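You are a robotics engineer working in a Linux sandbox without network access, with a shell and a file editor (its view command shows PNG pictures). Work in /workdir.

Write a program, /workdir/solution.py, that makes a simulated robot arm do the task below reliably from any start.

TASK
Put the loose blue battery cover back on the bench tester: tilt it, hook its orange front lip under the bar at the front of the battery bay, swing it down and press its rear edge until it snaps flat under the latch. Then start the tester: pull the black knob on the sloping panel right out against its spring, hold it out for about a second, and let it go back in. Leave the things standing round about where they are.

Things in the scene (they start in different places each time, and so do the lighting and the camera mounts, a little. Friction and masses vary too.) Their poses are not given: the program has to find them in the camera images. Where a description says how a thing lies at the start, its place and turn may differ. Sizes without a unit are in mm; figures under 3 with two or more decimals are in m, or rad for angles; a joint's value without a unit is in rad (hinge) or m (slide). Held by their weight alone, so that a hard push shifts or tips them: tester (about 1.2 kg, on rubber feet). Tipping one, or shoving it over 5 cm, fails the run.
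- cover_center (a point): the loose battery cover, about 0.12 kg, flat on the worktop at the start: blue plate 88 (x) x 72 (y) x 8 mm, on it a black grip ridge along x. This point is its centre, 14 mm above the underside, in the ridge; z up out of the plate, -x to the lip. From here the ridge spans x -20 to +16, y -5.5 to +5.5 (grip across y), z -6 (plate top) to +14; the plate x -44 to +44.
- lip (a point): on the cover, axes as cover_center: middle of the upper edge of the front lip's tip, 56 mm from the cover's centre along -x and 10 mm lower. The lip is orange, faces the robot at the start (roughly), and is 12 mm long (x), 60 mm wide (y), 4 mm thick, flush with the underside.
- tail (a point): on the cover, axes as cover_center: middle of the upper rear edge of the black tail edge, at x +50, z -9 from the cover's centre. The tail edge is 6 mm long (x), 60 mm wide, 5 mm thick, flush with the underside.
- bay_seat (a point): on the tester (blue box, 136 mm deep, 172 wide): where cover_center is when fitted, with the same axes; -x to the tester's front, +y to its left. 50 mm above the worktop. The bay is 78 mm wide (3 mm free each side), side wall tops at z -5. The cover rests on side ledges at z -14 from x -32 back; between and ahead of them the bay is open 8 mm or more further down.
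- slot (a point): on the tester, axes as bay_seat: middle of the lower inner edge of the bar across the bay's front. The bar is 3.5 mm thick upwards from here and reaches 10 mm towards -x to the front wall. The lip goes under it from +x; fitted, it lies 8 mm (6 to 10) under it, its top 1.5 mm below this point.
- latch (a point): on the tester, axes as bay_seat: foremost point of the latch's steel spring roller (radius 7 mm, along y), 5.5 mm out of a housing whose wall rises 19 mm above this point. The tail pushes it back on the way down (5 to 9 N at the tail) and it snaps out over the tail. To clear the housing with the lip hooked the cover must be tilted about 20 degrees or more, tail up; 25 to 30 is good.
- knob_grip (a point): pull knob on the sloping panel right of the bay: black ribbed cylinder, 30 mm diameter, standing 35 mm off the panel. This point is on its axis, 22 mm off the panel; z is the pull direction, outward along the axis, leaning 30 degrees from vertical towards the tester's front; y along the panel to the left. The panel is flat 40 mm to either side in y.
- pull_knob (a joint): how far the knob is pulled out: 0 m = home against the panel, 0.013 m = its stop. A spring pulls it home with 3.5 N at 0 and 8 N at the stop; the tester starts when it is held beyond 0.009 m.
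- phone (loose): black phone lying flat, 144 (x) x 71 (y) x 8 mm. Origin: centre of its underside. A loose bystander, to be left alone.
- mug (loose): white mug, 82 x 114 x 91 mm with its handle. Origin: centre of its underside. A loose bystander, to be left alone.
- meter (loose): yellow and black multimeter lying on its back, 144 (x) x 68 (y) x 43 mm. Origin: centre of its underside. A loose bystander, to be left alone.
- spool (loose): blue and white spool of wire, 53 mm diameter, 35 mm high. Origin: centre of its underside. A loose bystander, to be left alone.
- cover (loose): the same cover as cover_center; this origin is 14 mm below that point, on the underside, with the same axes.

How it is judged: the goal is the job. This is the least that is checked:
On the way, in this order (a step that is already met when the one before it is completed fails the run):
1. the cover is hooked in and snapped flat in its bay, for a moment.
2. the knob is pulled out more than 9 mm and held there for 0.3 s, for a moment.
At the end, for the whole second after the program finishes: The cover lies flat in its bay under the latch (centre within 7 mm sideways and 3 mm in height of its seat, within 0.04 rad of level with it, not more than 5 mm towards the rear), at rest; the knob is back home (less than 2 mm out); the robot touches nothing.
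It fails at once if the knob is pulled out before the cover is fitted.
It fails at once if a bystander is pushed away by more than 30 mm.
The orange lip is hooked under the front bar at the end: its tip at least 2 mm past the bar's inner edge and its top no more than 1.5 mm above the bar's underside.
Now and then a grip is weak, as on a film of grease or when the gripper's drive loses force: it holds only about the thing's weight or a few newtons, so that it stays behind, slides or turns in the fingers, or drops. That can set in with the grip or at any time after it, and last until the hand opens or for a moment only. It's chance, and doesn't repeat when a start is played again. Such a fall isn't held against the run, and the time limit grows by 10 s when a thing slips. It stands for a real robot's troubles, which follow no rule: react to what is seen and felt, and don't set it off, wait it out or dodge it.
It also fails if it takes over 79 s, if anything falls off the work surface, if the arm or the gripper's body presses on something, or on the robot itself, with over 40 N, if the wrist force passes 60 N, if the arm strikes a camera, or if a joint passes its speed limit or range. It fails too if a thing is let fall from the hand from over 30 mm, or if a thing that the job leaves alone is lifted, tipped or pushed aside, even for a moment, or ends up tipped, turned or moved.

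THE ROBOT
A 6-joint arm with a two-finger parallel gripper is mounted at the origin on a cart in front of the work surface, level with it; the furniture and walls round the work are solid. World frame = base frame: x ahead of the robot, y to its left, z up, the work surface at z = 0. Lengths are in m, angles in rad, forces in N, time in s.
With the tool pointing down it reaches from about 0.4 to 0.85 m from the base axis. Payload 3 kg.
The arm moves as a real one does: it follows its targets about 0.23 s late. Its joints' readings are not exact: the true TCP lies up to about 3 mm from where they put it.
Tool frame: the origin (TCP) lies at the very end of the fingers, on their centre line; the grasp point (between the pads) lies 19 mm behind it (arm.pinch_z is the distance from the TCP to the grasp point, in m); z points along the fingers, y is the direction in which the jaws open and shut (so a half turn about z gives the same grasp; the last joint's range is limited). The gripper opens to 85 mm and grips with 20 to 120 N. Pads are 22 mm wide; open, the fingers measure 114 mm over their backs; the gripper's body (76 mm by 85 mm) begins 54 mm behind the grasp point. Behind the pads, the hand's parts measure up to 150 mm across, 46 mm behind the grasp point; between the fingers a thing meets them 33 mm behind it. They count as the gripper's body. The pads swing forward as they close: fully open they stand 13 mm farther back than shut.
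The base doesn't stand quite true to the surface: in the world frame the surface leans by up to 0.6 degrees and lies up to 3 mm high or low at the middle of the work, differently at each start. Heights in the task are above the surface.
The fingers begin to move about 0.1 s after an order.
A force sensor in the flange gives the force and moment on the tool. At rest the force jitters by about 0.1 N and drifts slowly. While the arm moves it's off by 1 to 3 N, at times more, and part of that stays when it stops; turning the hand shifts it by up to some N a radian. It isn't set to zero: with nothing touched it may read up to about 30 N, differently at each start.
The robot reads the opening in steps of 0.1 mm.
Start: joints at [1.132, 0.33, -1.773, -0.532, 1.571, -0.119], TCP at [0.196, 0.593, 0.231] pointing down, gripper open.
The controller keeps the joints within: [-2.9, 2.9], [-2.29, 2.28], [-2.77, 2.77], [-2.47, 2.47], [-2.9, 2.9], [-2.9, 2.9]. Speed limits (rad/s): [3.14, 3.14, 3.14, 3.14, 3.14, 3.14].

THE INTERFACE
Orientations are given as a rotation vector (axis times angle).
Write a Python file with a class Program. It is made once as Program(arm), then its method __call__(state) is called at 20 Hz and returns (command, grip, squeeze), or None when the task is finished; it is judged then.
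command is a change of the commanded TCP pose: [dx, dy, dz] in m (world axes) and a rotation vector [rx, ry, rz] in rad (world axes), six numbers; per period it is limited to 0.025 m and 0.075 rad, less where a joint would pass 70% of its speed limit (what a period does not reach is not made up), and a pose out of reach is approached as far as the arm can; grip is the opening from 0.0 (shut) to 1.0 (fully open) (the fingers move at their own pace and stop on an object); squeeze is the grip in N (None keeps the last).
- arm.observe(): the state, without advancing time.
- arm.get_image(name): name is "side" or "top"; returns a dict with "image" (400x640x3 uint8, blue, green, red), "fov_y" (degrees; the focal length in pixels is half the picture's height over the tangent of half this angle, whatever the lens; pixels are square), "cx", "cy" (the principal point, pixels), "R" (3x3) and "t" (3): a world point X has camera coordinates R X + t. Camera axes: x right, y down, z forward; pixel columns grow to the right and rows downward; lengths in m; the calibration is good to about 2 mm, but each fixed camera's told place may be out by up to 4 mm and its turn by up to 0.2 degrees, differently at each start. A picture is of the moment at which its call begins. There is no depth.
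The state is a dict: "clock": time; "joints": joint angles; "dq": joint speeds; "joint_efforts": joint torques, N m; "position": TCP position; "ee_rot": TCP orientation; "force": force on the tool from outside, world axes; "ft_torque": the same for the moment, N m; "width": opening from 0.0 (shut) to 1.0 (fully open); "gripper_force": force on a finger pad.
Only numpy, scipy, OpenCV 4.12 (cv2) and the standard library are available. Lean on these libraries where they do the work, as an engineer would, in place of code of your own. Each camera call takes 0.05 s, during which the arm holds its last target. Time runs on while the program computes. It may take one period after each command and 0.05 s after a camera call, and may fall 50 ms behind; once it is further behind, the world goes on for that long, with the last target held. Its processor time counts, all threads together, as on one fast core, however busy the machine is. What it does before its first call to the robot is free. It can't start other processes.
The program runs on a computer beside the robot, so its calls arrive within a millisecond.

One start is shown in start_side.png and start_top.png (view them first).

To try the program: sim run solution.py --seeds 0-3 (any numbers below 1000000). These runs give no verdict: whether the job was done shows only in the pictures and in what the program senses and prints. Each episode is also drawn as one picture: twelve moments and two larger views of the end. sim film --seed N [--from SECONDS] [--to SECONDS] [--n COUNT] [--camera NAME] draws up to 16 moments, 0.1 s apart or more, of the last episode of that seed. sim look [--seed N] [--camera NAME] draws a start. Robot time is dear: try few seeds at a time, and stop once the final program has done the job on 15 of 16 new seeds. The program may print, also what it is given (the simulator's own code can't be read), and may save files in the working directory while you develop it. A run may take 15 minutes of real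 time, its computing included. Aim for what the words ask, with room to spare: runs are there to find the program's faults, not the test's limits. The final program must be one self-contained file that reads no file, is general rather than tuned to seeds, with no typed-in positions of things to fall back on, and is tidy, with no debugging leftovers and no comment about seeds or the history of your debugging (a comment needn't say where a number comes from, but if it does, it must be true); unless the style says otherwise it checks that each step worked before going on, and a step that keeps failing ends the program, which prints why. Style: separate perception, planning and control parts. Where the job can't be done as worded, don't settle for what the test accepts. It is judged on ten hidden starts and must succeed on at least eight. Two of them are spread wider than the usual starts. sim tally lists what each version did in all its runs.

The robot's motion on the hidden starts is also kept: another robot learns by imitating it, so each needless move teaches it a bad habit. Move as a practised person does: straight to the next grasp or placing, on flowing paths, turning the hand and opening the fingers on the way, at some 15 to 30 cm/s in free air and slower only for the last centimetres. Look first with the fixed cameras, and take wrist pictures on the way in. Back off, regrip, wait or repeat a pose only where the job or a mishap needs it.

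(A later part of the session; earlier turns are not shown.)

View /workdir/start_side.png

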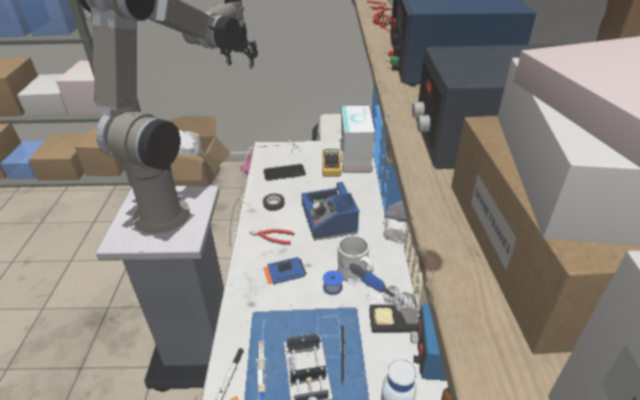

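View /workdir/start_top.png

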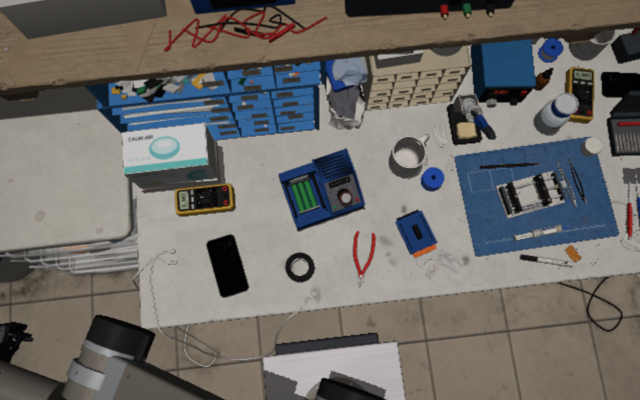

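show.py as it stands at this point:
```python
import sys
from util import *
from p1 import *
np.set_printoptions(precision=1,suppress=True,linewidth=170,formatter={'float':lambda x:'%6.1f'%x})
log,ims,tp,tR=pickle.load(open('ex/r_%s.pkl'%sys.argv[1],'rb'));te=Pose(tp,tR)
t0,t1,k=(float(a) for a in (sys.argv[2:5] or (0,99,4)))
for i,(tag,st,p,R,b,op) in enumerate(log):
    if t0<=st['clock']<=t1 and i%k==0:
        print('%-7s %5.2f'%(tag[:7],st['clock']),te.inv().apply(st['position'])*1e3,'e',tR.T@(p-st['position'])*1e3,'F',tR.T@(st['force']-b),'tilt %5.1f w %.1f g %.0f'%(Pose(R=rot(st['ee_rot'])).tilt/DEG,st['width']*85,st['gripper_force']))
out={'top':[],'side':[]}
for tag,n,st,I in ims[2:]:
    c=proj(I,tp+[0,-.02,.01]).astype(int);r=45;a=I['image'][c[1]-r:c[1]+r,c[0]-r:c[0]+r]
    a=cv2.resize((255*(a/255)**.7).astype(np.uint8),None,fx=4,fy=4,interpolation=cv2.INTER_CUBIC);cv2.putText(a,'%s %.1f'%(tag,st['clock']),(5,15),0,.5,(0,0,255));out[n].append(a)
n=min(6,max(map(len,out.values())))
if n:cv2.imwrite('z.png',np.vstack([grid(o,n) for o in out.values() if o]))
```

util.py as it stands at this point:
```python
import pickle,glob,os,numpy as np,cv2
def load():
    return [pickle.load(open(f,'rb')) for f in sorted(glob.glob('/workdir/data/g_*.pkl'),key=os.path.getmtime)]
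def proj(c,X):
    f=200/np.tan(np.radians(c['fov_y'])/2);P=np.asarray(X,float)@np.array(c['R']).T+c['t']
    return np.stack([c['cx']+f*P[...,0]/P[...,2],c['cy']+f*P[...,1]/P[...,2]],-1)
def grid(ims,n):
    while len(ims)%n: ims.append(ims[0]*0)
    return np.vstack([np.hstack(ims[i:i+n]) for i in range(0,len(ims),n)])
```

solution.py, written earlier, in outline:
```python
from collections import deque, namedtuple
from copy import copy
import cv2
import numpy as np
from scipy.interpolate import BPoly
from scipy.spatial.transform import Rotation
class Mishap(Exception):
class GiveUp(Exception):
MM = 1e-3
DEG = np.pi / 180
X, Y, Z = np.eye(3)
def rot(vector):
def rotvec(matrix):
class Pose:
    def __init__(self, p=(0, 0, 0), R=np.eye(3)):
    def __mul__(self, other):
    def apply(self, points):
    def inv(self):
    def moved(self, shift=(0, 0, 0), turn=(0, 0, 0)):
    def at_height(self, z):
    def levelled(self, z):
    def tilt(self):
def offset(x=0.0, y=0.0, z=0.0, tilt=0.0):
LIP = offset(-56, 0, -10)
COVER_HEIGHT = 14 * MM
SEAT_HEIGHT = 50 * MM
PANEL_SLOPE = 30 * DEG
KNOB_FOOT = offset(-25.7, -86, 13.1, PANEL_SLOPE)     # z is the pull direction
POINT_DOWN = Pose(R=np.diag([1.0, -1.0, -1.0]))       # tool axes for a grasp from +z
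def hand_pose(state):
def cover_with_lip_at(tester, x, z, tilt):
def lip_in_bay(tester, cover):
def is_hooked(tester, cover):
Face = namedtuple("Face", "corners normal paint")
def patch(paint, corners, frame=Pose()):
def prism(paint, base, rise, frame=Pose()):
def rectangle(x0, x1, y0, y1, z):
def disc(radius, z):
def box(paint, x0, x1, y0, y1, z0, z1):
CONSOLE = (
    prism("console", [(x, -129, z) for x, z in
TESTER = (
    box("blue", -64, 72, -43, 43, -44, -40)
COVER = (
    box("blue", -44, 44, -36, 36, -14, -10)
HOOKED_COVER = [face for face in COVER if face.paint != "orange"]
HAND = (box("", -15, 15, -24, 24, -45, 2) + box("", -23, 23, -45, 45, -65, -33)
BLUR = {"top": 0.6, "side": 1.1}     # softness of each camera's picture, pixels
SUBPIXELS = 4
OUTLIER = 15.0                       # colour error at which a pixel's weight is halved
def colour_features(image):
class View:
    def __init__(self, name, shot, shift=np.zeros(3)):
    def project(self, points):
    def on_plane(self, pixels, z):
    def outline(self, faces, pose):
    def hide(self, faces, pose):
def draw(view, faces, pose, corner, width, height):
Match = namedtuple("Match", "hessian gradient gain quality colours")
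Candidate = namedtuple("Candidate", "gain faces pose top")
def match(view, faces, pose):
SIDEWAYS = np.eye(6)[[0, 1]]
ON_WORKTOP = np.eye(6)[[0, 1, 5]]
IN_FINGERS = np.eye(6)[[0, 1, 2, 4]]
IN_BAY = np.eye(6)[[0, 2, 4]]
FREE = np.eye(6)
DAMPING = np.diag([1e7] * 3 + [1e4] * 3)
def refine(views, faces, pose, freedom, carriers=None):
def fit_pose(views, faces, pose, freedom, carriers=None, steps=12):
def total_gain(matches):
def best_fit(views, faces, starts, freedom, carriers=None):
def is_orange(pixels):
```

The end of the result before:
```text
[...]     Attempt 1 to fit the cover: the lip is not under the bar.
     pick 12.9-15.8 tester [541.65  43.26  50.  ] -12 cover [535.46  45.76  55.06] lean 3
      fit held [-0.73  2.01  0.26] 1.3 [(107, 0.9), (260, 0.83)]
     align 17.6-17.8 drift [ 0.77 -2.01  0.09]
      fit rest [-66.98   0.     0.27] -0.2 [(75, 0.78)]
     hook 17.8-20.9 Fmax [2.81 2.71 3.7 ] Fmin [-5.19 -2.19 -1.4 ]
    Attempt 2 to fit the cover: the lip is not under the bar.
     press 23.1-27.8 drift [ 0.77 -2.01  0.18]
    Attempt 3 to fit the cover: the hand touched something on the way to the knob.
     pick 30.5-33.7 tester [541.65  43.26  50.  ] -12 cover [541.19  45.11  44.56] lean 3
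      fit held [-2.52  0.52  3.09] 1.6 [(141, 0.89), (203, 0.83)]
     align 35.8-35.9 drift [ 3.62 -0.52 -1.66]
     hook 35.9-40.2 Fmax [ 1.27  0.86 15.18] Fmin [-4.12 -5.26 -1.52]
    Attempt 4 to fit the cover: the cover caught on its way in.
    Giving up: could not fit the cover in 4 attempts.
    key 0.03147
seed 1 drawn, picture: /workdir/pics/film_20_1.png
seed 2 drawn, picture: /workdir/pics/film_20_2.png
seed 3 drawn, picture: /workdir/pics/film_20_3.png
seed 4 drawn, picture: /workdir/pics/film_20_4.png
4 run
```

```bash
cd /workdir; python3 show.py 0.00783 13.8 15.2 1; cp z.png z1.png; python3 show.py 0.01422 4.4 5.6 2;  python3 show.py 0.01422 7.4 11 2; cp z.png z3.png; python3 show.py 0.03147 4.4 5.6 2; python3 show.py 0.03147 7.4 11 3;
```

View /workdir/z3.png

View /workdir/z.png

```text
press   13.80 [  27.3   -4.3   -5.1] e [  -0.4   -0.1   -2.3] F [   0.5   -0.2    0.3] tilt   0.1 w 24.0 g 0
press   13.85 [  27.3   -4.3   -5.4] e [  -0.4   -0.1   -2.3] F [   0.3    0.3    0.2] tilt   0.1 w 24.0 g 0
press   13.90 [  27.3   -4.3   -5.7] e [  -0.4   -0.1   -2.3] F [  -0.1    0.4    0.3] tilt   0.1 w 24.0 g 0
press   13.95 [  27.3   -4.3   -6.0] e [  -0.4   -0.1   -2.3] F [  -0.3    0.1    0.3] tilt   0.1 w 24.0 g 0
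press   14.00 [  27.3   -4.3   -6.3] e [  -0.4   -0.1   -2.3] F [   0.1   -0.1    0.7] tilt   0.1 w 24.0 g 0
press   14.05 [  27.3   -4.3   -6.7] e [  -0.3   -0.1   -2.2] F [   0.1   -0.1    0.9] tilt   0.1 w 24.0 g 0
press   14.10 [  27.3   -4.3   -6.9] e [  -0.4   -0.1   -2.3] F [  -0.7    0.4    3.0] tilt   0.1 w 24.0 g 1
press   14.15 [  27.4   -4.3   -7.0] e [  -0.5   -0.1   -2.5] F [  -1.9    0.6    7.7] tilt   0.1 w 24.0 g 3
go_to_k 14.20 [  27.5   -4.4   -7.1] e [  -0.0   -0.0    0.5] F [  -2.6    1.3   12.0] tilt   0.2 w 24.0 g 6
go_to_k 14.25 [  27.7   -4.5   -7.1] e [  -0.3   -0.1    2.6] F [  -3.6    1.4   16.0] tilt   0.2 w 24.0 g 7
go_to_k 14.30 [  27.8   -4.5   -7.1] e [  -0.9   -0.5    7.0] F [  -3.6    1.3   14.0] tilt   0.2 w 24.0 g 7
go_to_k 14.35 [  27.8   -4.5   -7.1] e [  -1.8   -1.3   13.8] F [  -3.6    1.1   12.7] tilt   0.2 w 24.0 g 6
go_to_k 14.40 [  27.9   -4.5   -7.0] e [  -3.4   -2.7   21.9] F [  -2.6    0.8    7.8] tilt   0.3 w 24.0 g 4
go_to_k 14.45 [  28.2   -4.7   -6.5] e [  -5.8   -4.7   29.7] F [  -0.1    0.1   -0.3] tilt   0.3 w 24.0 g 0
go_to_k 14.50 [  28.0   -4.6   -4.0] e [  -8.6   -7.5   35.1] F [  -0.1    0.6   -1.5] tilt   0.6 w 24.0 g 0
go_to_k 14.55 [  27.4   -4.1    0.6] e [ -11.6  -11.4   37.8] F [  -0.1    0.2   -0.8] tilt   1.1 w 24.0 g 0
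go_to_k 14.60 [  26.6   -4.3    6.7] e [ -14.9  -15.3   38.5] F [   1.0    0.4   -1.1] tilt   1.9 w 24.0 g 0
go_to_k 14.65 [  25.1   -5.8   13.6] e [ -18.1  -18.3   37.7] F [   0.1   -0.5   -0.2] tilt   2.9 w 24.0 g 0
recover 14.70 [  23.0   -8.1   20.7] e [  -5.9   -5.9   11.3] F [   0.7   -0.4   -0.3] tilt   3.9 w 24.0 g 0
recover 14.75 [  20.4  -10.8   27.7] e [   2.6    2.8   -7.0] F [   0.1   -0.2   -0.8] tilt   4.9 w 24.0 g 0
recover 14.80 [  18.1  -13.6   33.6] e [   4.9    5.6  -12.8] F [  -1.7   -2.0    2.0] tilt   5.9 w 29.9 g 0
recover 14.85 [  17.6  -14.3   35.1] e [   5.4    6.2  -14.3] F [   1.0    0.9   -0.1] tilt   6.2 w 37.3 g 0
recover 14.90 [  17.7  -14.2   34.8] e [   5.3    6.1  -14.0] F [  -1.4   -0.1    1.1] tilt   6.1 w 44.6 g 0
recover 14.95 [  18.7  -13.1   32.6] e [   4.3    5.0  -11.1] F [  -0.6   -0.8    0.3] tilt   5.8 w 49.7 g 0
recover 15.00 [  19.6  -12.2   29.7] e [   3.4    4.2   -6.7] F [  -0.2   -1.5    0.5] tilt   5.3 w 50.0 g 0
recover 15.05 [  20.5  -11.5   27.5] e [   2.5    3.5   -1.5] F [  -0.9    0.3    0.3] tilt   4.9 w 50.0 g 0
recover 15.10 [  21.3  -10.7   26.0] e [   1.7    2.7    4.4] F [  -1.2   -1.7    1.2] tilt   4.6 w 50.0 g 0
recover 15.15 [  21.9  -10.0   25.2] e [   1.1    2.0   11.3] F [  -1.1   -1.1    0.6] tilt   4.4 w 50.0 g 0
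recover 15.20 [  22.0   -9.3   24.5] e [   1.0    1.3   19.5] F [  -0.1   -0.8    0.2] tilt   4.2 w 50.0 g 0
pick     4.47 [-120.7 -211.2  -32.4] e [  -0.6   -0.4   -2.2] F [  -0.2   -0.6    0.2] tilt  -4.9 w 36.0 g 0
pick     4.58 [-120.9 -211.2  -33.3] e [  -0.3   -0.4   -1.3] F [  -0.2   -0.6   -0.3] tilt  -4.9 w 36.0 g 0
pick     4.67 [-121.1 -211.2  -33.7] e [  -0.1   -0.4   -0.9] F [  -0.4   -0.5   -0.2] tilt  -4.9 w 22.8 g 0
carry    4.78 [-121.0 -211.3  -33.7] e [  -0.2   -0.3   -0.8] F [  -3.2    2.0   13.5] tilt  -4.9 w 8.7 g 62
carry    4.88 [-121.0 -211.3  -33.6] e [  -0.2   -0.2   -0.1] F [  -0.4    0.1    1.9] tilt  -4.9 w 8.7 g 60
carry    4.97 [-121.0 -211.3  -33.6] e [  -0.2   -0.2    2.7] F [  -0.4    0.1    2.0] tilt  -4.9 w 8.7 g 60
carry    5.08 [-121.0 -211.3  -33.6] e [  -0.1   -0.1    9.1] F [  -0.3   -0.2    1.8] tilt  -4.9 w 8.7 g 60
carry    5.17 [-121.0 -211.3  -32.6] e [  -0.1   -0.0   19.5] F [  -0.2   -0.6   -3.1] tilt  -4.9 w 8.7 g 59
carry    5.28 [-121.3 -211.1  -27.9] e [   0.2   -0.2   30.7] F [  -0.2   -0.6   -3.1] tilt  -4.9 w 8.7 g 59
carry    5.38 [-121.1 -211.3  -18.8] e [   0.0   -0.0   40.5] F [   0.3   -1.2   -2.9] tilt  -4.9 w 8.7 g 59
carry    5.47 [-120.9 -211.5   -6.1] e [  -0.2    0.2   47.7] F [   0.1   -0.7   -3.2] tilt  -4.9 w 8.7 g 59
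carry    5.58 [-121.8 -210.7    9.0] e [   1.4    0.5   51.4] F [   0.8   -1.1   -2.3] tilt  -5.0 w 8.7 g 59
carry    7.47 [   5.9   -0.3   67.2] e [   4.1    4.4  -11.0] F [   0.6   -1.7   -1.5] tilt  20.5 w 8.7 g 59
carry    7.58 [   6.5    0.4   61.8] e [   3.5    3.8   -5.8] F [   0.1   -2.3   -1.3] tilt  20.7 w 8.7 g 59
hook     7.78 [   8.7    2.7   57.5] e [   1.2    1.5   -1.5] F [  -0.5    0.0   -0.3] tilt  21.0 w 8.7 g 59
hook     7.88 [   9.2    3.5   56.8] e [  -0.5    1.4   -2.0] F [   0.1   -0.0    0.5] tilt  21.0 w 8.7 g 59
hook     7.97 [   9.6    4.2   56.9] e [  -3.1    1.7   -5.2] F [   0.2    0.8   -0.1] tilt  21.1 w 8.7 g 59
hook     8.07 [   8.5    4.8   54.1] e [  -3.4    1.4   -7.1] F [   0.1   -0.0   -0.0] tilt  20.3 w 8.7 g 59
hook     8.18 [   7.1    5.6   51.6] e [  -3.0    0.6   -9.4] F [   0.4   -0.5   -0.1] tilt  19.3 w 8.7 g 59
hook     8.28 [   6.2    6.1   49.5] e [  -3.1    0.2  -11.6] F [   0.0    0.7   -0.2] tilt  18.8 w 8.7 g 59
hook     8.38 [   5.3    6.3   46.9] e [  -3.2    0.0  -12.4] F [   0.6    0.1    0.8] tilt  18.5 w 8.7 g 59
hook     8.47 [   4.2    6.4   42.4] e [  -3.1   -0.1  -10.8] F [  -0.2    0.5    0.6] tilt  18.3 w 8.7 g 59
hook     8.57 [   3.5    6.6   38.6] e [  -3.5   -0.2   -9.5] F [   1.2    0.5   -0.1] tilt  18.3 w 8.7 g 59
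hook     8.68 [   2.8    6.7   35.3] e [  -4.7   -0.4   -7.7] F [   0.0    0.6    0.6] tilt  18.4 w 8.7 g 59
hook     8.78 [   2.3    6.9   32.7] e [  -6.5   -0.4   -6.2] F [   0.1    1.0    0.1] tilt  18.4 w 8.7 g 59
hook     8.88 [   1.6    7.0   31.0] e [  -8.1   -0.5   -5.3] F [  -0.1    0.0    0.5] tilt  18.5 w 8.7 g 59
hook     8.97 [  -1.1    7.7   28.9] e [  -7.7   -1.2   -4.0] F [   1.4    0.1    0.4] tilt  18.4 w 8.7 g 59
hook     9.07 [  -3.9    8.4   27.5] e [  -6.6   -1.8   -3.2] F [   0.5    1.0    0.2] tilt  18.4 w 8.7 g 59
hook     9.18 [  -6.2    8.4   26.8] e [  -4.3   -1.8   -3.5] F [   6.8    0.9    2.3] tilt  18.3 w 8.7 g 59
hook     9.28 [  -7.6    8.1   26.2] e [  -2.0   -1.5   -4.0] F [   6.0   -0.3    2.4] tilt  18.2 w 8.7 g 59
hook     9.38 [  -9.8    8.2   23.2] e [   1.0   -1.7   -2.0] F [   0.6    0.8   -2.0] tilt  17.1 w 8.7 g 59
hook     9.47 [ -13.0    7.7   19.9] e [   5.1   -1.2    0.3] F [  -0.2    0.0    0.1] tilt  15.4 w 8.7 g 59
hook     9.57 [ -13.0    6.2   18.3] e [   6.0    0.3    0.7] F [   0.0    0.4    0.2] tilt  13.8 w 8.7 g 59
hook     9.68 [ -12.3    5.0   17.0] e [   6.3    1.5    0.9] F [  -0.2    0.2    0.3] tilt  12.2 w 8.7 g 59
hook     9.78 [ -11.5    4.8   15.8] e [   6.3    1.7    1.1] F [  -0.3    0.8    0.3] tilt  10.5 w 8.7 g 59
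hook     9.88 [ -10.6    4.7   14.5] e [   6.3    1.7    1.4] F [  -0.3    0.1    0.6] tilt   8.8 w 8.7 g 59
hook     9.97 [  -9.8    4.7   13.3] e [   5.9    1.8    2.1] F [  -0.4    0.5   -0.2] tilt   7.1 w 8.7 g 59
hook    10.07 [  -9.0    4.6   12.2] e [   5.2    1.8    3.1] F [   0.2    1.0   -0.5] tilt   5.6 w 8.7 g 59
hook    10.18 [  -8.5    4.6   11.6] e [   4.7    1.8    3.7] F [  -1.9   -0.1    2.1] tilt   4.4 w 8.7 g 60
hook    10.28 [  -8.0    4.6   11.7] e [   4.2    1.8    3.6] F [  -3.7   -1.0    3.0] tilt   3.8 w 8.7 g 60
hook    10.38 [  -6.4    5.2   13.1] e [   2.6    1.2    2.2] F [  -2.3    0.2    2.3] tilt   3.7 w 8.7 g 60
hook    10.47 [  -5.8    5.8   13.7] e [   2.0    0.6    1.6] F [  -1.9   -1.0   -5.3] tilt   3.6 w 8.7 g 59
hook    10.57 [  -5.1    6.3   14.5] e [   1.2    0.2    0.8] F [  -1.7    0.2   -4.9] tilt   3.6 w 8.7 g 59
hook    10.68 [  -4.6    6.6   15.1] e [   0.7   -0.1    0.2] F [  -1.6   -0.3   -5.2] tilt   3.7 w 8.7 g 59
recover 10.78 [  -3.7    6.6   15.9] e [  -0.1   -0.2   -0.6] F [  -0.2    0.2    0.4] tilt   3.8 w 21.9 g 0
recover 10.93 [  -3.5    6.7   16.2] e [  -0.3   -0.3   -0.9] F [  -0.4    0.4    0.9] tilt   3.8 w 24.0 g 0
pick     4.46 [  21.5 -219.2  -33.2] e [   1.1   -0.8   -1.7] F [   0.2    4.0    0.1] tilt  -3.0 w 36.0 g 0
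pick     4.56 [  21.8 -219.5  -34.0] e [   0.7   -0.6   -0.9] F [   0.2    4.4    0.1] tilt  -3.0 w 36.0 g 0
pick     4.66 [  22.3 -219.7  -34.2] e [   0.2   -0.4   -0.8] F [   0.7    4.2    0.2] tilt  -3.0 w 22.8 g 0
carry    4.76 [  22.7 -219.9  -34.0] e [  -0.2   -0.2   -0.8] F [   1.5    3.6    2.9] tilt  -2.9 w 9.2 g 62
carry    4.86 [  22.8 -219.9  -34.0] e [  -0.2   -0.2   -0.1] F [   0.4    3.5    0.4] tilt  -2.9 w 9.2 g 62
carry    4.96 [  22.8 -219.9  -34.0] e [  -0.2   -0.1    2.7] F [   0.3    4.0    0.5] tilt  -2.9 w 9.2 g 62
carry    5.06 [  22.8 -219.9  -34.0] e [  -0.1   -0.1    9.1] F [   0.5    3.5    0.2] tilt  -2.9 w 9.2 g 62
carry    5.16 [  22.8 -219.9  -33.6] e [  -0.1   -0.0   20.1] F [   0.7    3.9   -1.4] tilt  -2.9 w 9.2 g 62
carry    5.26 [  22.9 -219.9  -28.9] e [  -0.2    0.0   31.3] F [   0.7    3.1   -1.5] tilt  -2.9 w 9.2 g 62
carry    5.36 [  23.6 -220.1  -19.1] e [  -0.9    0.2   40.4] F [  -0.5    4.6   -2.3] tilt  -2.8 w 9.2 g 62
carry    5.46 [  23.8 -220.1   -6.1] e [  -1.1    0.3   47.3] F [   0.5    3.3   -1.5] tilt  -2.8 w 9.2 g 62
carry    5.56 [  22.7 -219.9    9.0] e [  -0.0    1.3   51.1] F [   0.3    5.1   -2.7] tilt  -2.9 w 9.2 g 62
hook     7.61 [   6.9   -0.8   57.9] e [  -0.2    0.8   -2.3] F [   0.1    0.3    0.1] tilt  23.1 w 8.9 g 64
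hook     7.76 [   6.8   -0.1   56.6] e [   0.3   -0.7   -3.3] F [   1.1    0.2   -0.2] tilt  23.2 w 8.9 g 64
hook     7.91 [   7.6   -0.0   55.7] e [  -1.0   -1.5   -8.1] F [   0.1    0.8    1.1] tilt  24.6 w 8.9 g 64
hook     8.06 [   7.7   -0.7   52.0] e [  -2.7   -0.9  -11.6] F [   0.6    0.0    0.2] tilt  27.5 w 8.9 g 64
hook     8.21 [   6.6   -1.1   46.1] e [  -3.1   -0.5  -11.9] F [   0.7    0.5    0.3] tilt  29.1 w 8.9 g 64
hook     8.36 [   5.0   -1.3   39.8] e [  -3.0   -0.3  -10.1] F [   0.1    0.5    0.0] tilt  29.7 w 8.9 g 64
hook     8.51 [   3.5   -1.3   34.3] e [  -3.4   -0.3   -8.0] F [   0.2    0.4   -0.2] tilt  29.8 w 8.9 g 64
hook     8.66 [   1.7   -1.3   29.9] e [  -5.0   -0.2   -5.4] F [   0.7   -0.7    0.4] tilt  29.9 w 8.9 g 64
hook     8.81 [   0.2   -1.2   27.5] e [  -7.0   -0.4   -4.2] F [   0.3   -0.7    0.3] tilt  30.0 w 8.9 g 64
hook     8.96 [  -1.7   -0.9   26.5] e [  -8.0   -0.7   -4.2] F [   1.1    0.1    0.4] tilt  30.2 w 8.9 g 64
hook     9.11 [  -6.0   -1.1   24.5] e [  -3.4   -0.4   -3.7] F [   0.8    0.3    1.2] tilt  29.9 w 8.9 g 64
hook     9.26 [  -9.0   -1.7   21.2] e [   0.9    0.1   -2.2] F [   0.1   -0.4   -0.3] tilt  28.8 w 8.9 g 64
hook     9.41 [  -9.2   -0.8   19.3] e [   2.2   -0.8   -2.0] F [  -0.2    0.5    0.7] tilt  26.9 w 8.9 g 64
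hook     9.56 [  -9.1    1.2   17.3] e [   3.3   -2.8   -1.8] F [   0.5   -0.8    0.6] tilt  24.5 w 8.9 g 64
hook     9.71 [ -10.0    1.3   14.4] e [   5.4   -2.9   -0.5] F [   0.1   -0.6    0.9] tilt  21.8 w 8.9 g 64
hook     9.86 [ -10.3    1.1   11.7] e [   6.6   -2.7    0.9] F [   0.0   -0.6    1.2] tilt  19.2 w 8.9 g 64
hook    10.01 [  -9.3    1.1   10.0] e [   5.7   -2.7    2.3] F [  -0.5   -0.3    2.0] tilt  16.9 w 8.9 g 64
hook    10.16 [  -8.5    1.2    9.5] e [   4.9   -2.7    2.8] F [  -1.3    0.0    3.1] tilt  15.7 w 8.9 g 64
hook    10.31 [  -6.3    0.2   10.8] e [   2.7   -1.8    1.6] F [   0.0   -0.3    0.7] tilt  15.3 w 8.9 g 64
hook    10.46 [  -4.7   -0.8   12.0] e [   1.1   -0.8    0.4] F [  -0.6   -0.1    0.8] tilt  15.3 w 8.9 g 64
recover 10.61 [  -3.8   -1.3   12.7] e [   0.3   -0.3   -0.3] F [  -0.4    0.7    2.2] tilt  15.4 w 22.2 g 0
recover 10.81 [  -3.5   -1.4   12.9] e [  -0.0   -0.2   -0.5] F [  -0.6    0.1    1.4] tilt  15.4 w 29.9 g 0
recover 10.96 [  -3.4   -1.4   12.9] e [  -0.1   -0.2    1.7] F [  -0.6    0.5    1.7] tilt  15.4 w 36.0 g 0
```

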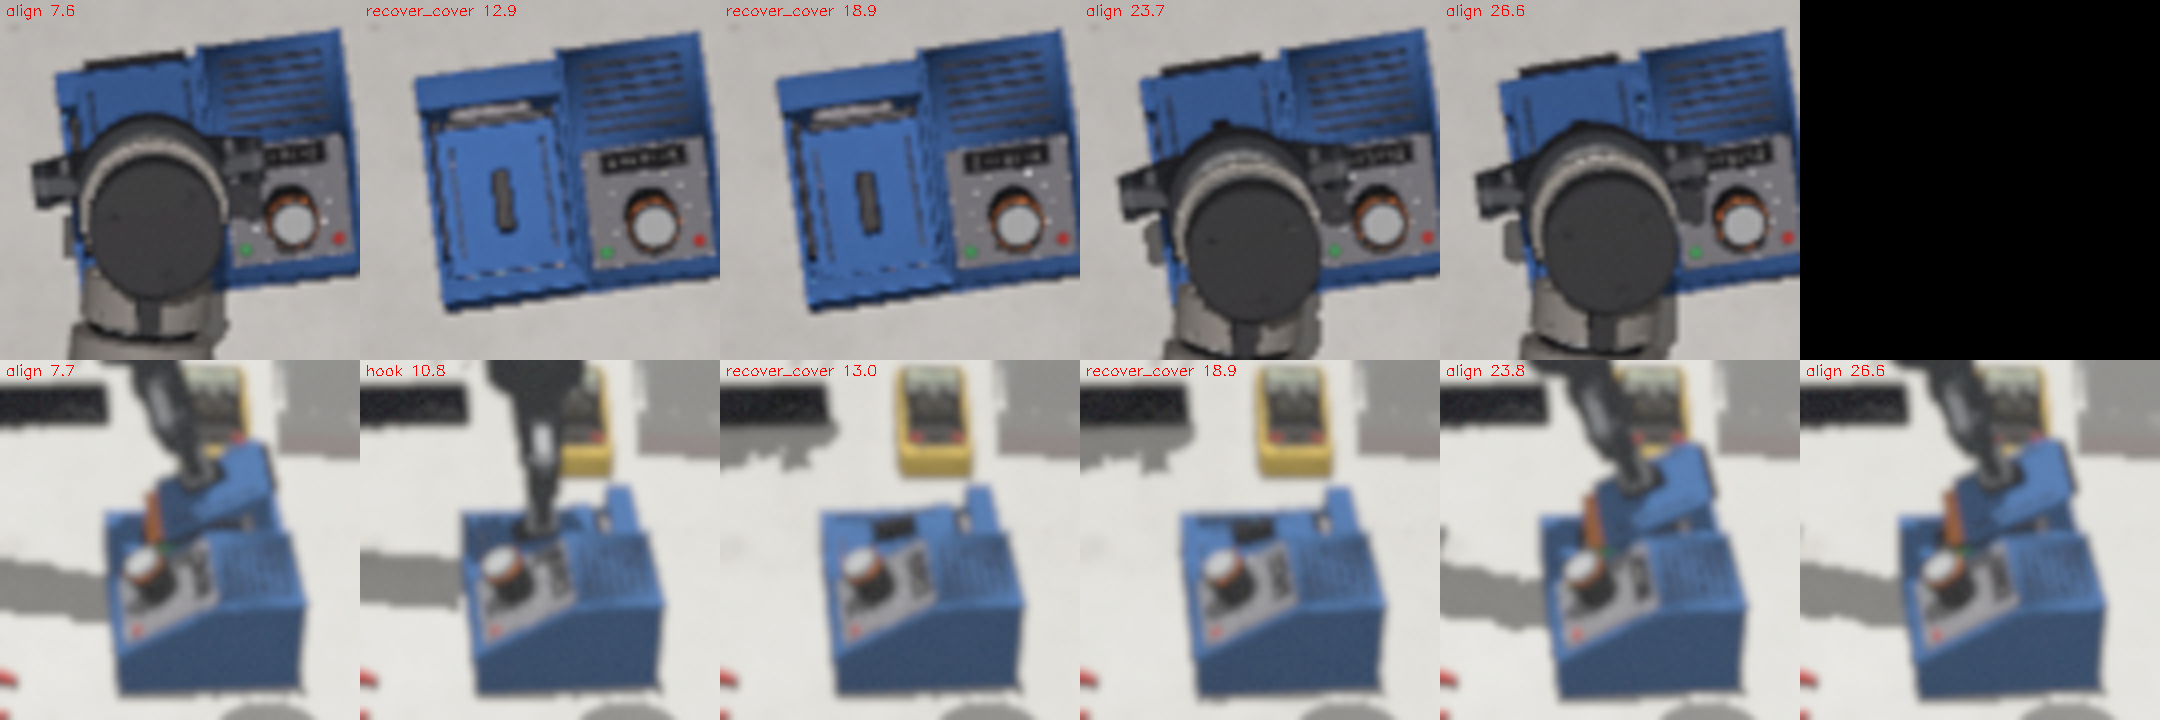

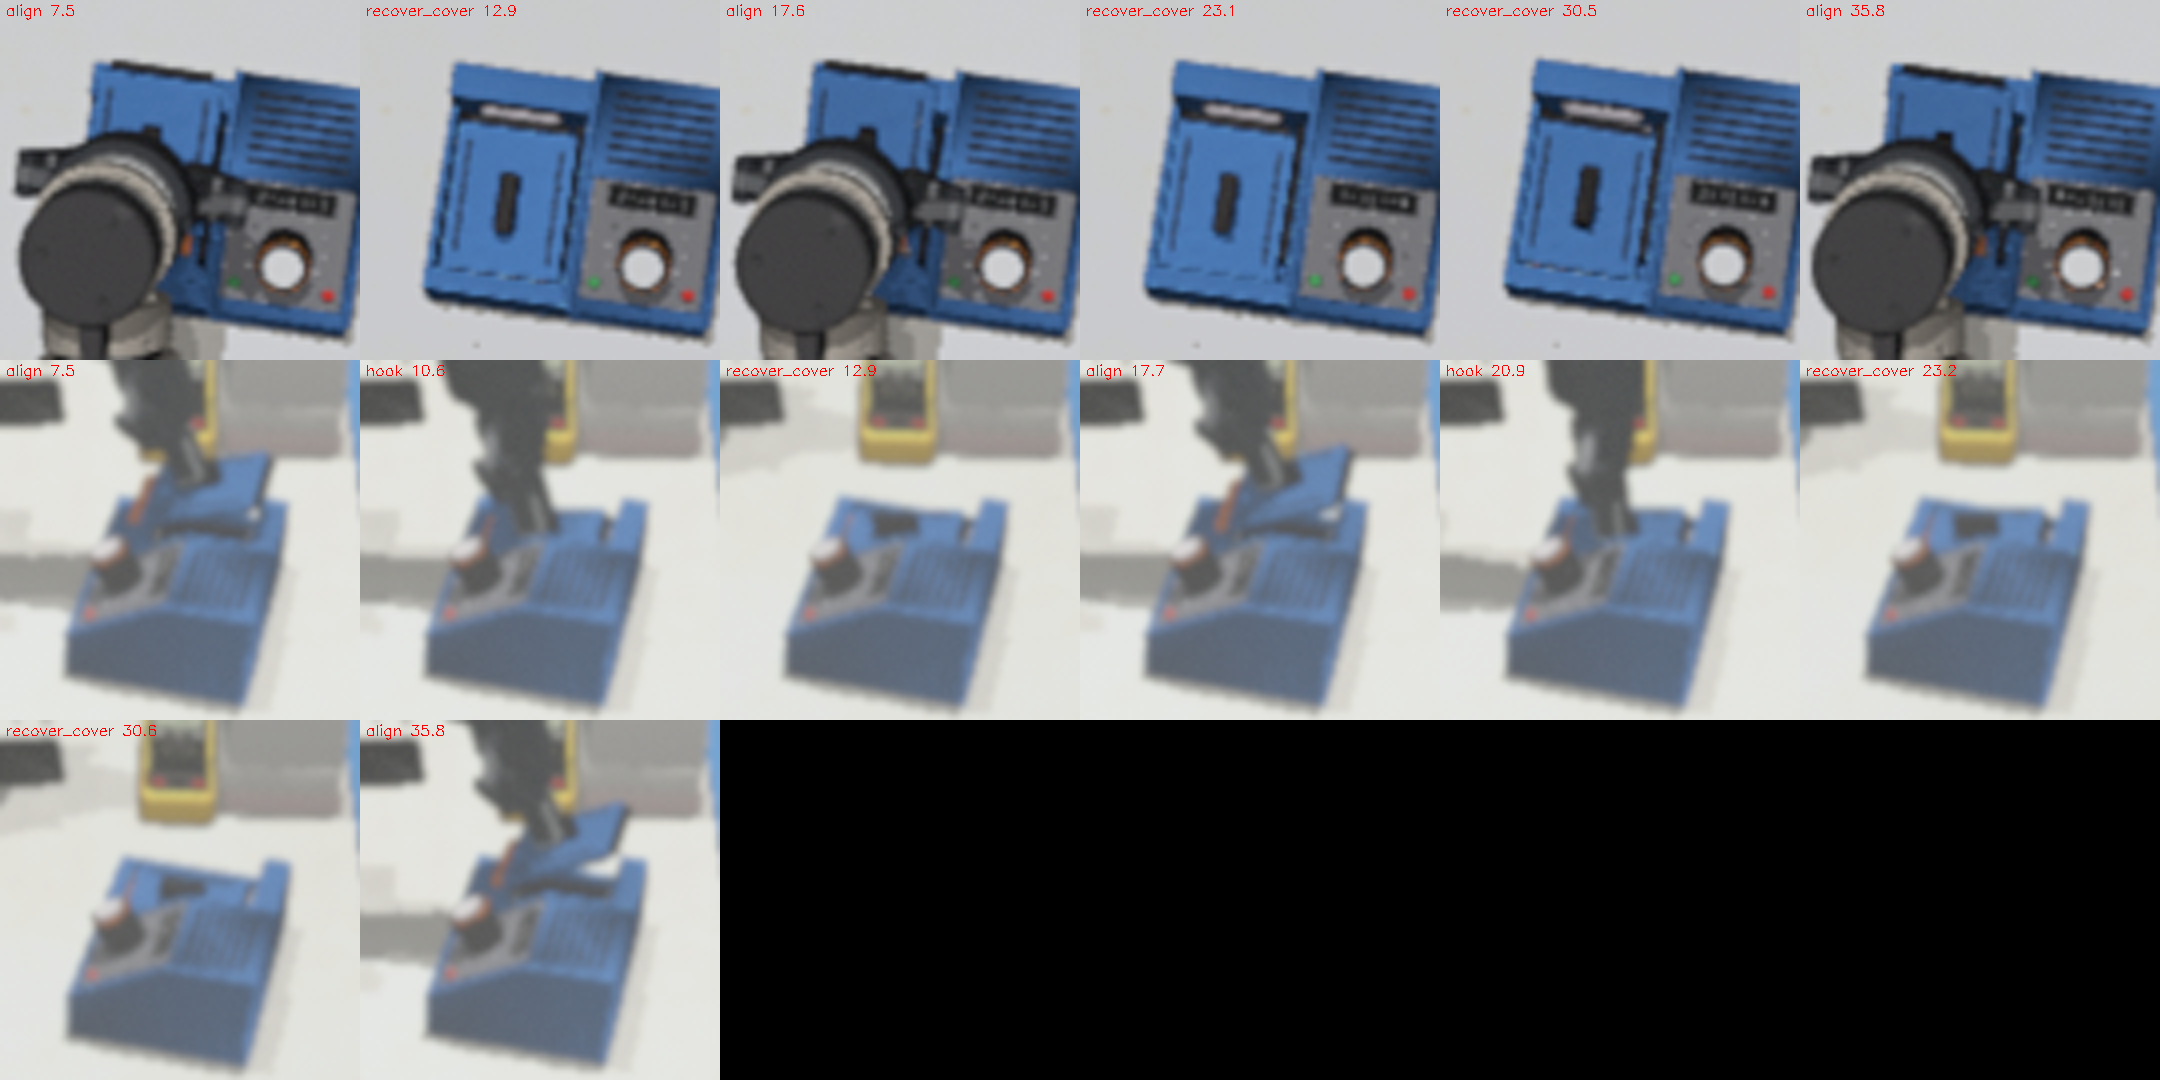

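```bash
cd /workdir; cat > rep.py <<'E'
from util import *
import solution as S
from solution import *
np.set_printoptions(precision=1,suppress=True,linewidth=170)
class Fake:
    def __init__(s,ims):s.ims=ims;s.i=0
    def observe(s):return s.ims[s.i][2]
    def get_image(s,n):
        assert s.ims[s.i][1]==n,(s.ims[s.i][:2],n);s.i+=1;return s.ims[s.i-1][3]
def runs(pat='ex/r_*'):
    for f in sorted(glob.glob(pat)):
        log,ims,_,_=pickle.load(open(f,'rb'));a=Fake(ims);sc=Scene(a);cv=sc.survey();yield f,a,sc,cv,log
def over(v,items,c,r=28,k=8):
    lo=v.project(c).astype(int)-r;im=cv2.resize((255*(v.image[lo[1]:lo[1]+2*r,lo[0]:lo[0]+2*r]/255)**.75).astype(np.uint8),None,fx=k,fy=k,interpolation=cv2.INTER_CUBIC)
    for faces,b,col in items:
        L=np.zeros(im.shape[:2],np.uint8);eye=b.inv().apply(v.eye)
        for i,f in enumerate(faces):
            if f.normal@(eye-f.corners[0])>0:cv2.fillConvexPoly(L,np.round(((v.project(b.apply(f.corners))-lo+.5)*k-.5)*16).astype(np.int32),i+1,shift=4)
        im[(L!=np.roll(L,1,0))|(L!=np.roll(L,1,1))]=col
    return im
E
cat > t4.py <<'E'
from rep import *
out=[]
for f,a,sc,cv,log in runs():
    nom=plan_grasp(sc.tester).inv();a.i=2;held=sc.held_cover(nom,False);d=nom.inv()*held;print(f,d.p/MM,d.tilt/DEG,(sc.shifts['side']-sc.shifts['top'])/MM)
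    a.i=0;sc.view('top');s0,_=sc.view('side');(t,th),(s,sh)=sc.view('top'),sc.view('side')
    c=(sh*held).p;out+=[over(s0,[(TESTER,sc.tester,(0,255,255))],sc.tester.p-Y*.02),over(s,[],c),over(s,[(COVER,sh*held,(0,255,255))],c),over(t,[(COVER,th*held,(0,255,255))],c+X*.02)]
cv2.imwrite('z.png',grid(out[:12],4));cv2.imwrite('z1.png',grid(out[12:],4))
E
python3 t4.py
```

View /workdir/z.png

```text
ex/r_0.00783.pkl [-1.5  4.4 -3.2] 0.11502301146584554 [-4.7  6.9  0. ]
ex/r_0.01422.pkl [ 0.  -1.9 -6.6] 2.7500085521163657 [-2.   4.2  0. ]
ex/r_0.01823.pkl [-1.9  4.1 -4.2] 0.6808190361826687 [ 2.6 -4.9  0. ]
ex/r_0.02049.pkl [-2.7  3.6 -3.8] 0.49820517749214704 [ 4.9 -6.5  0. ]
ex/r_0.02058.pkl [-1.2  1.   0.3] -0.43602411905836574 [ 0.4 -1.1  0. ]
ex/r_0.03147.pkl [-4.   1.6 -3.6] -6.805953266667758 [-1.9 -0.2  0. ]
```

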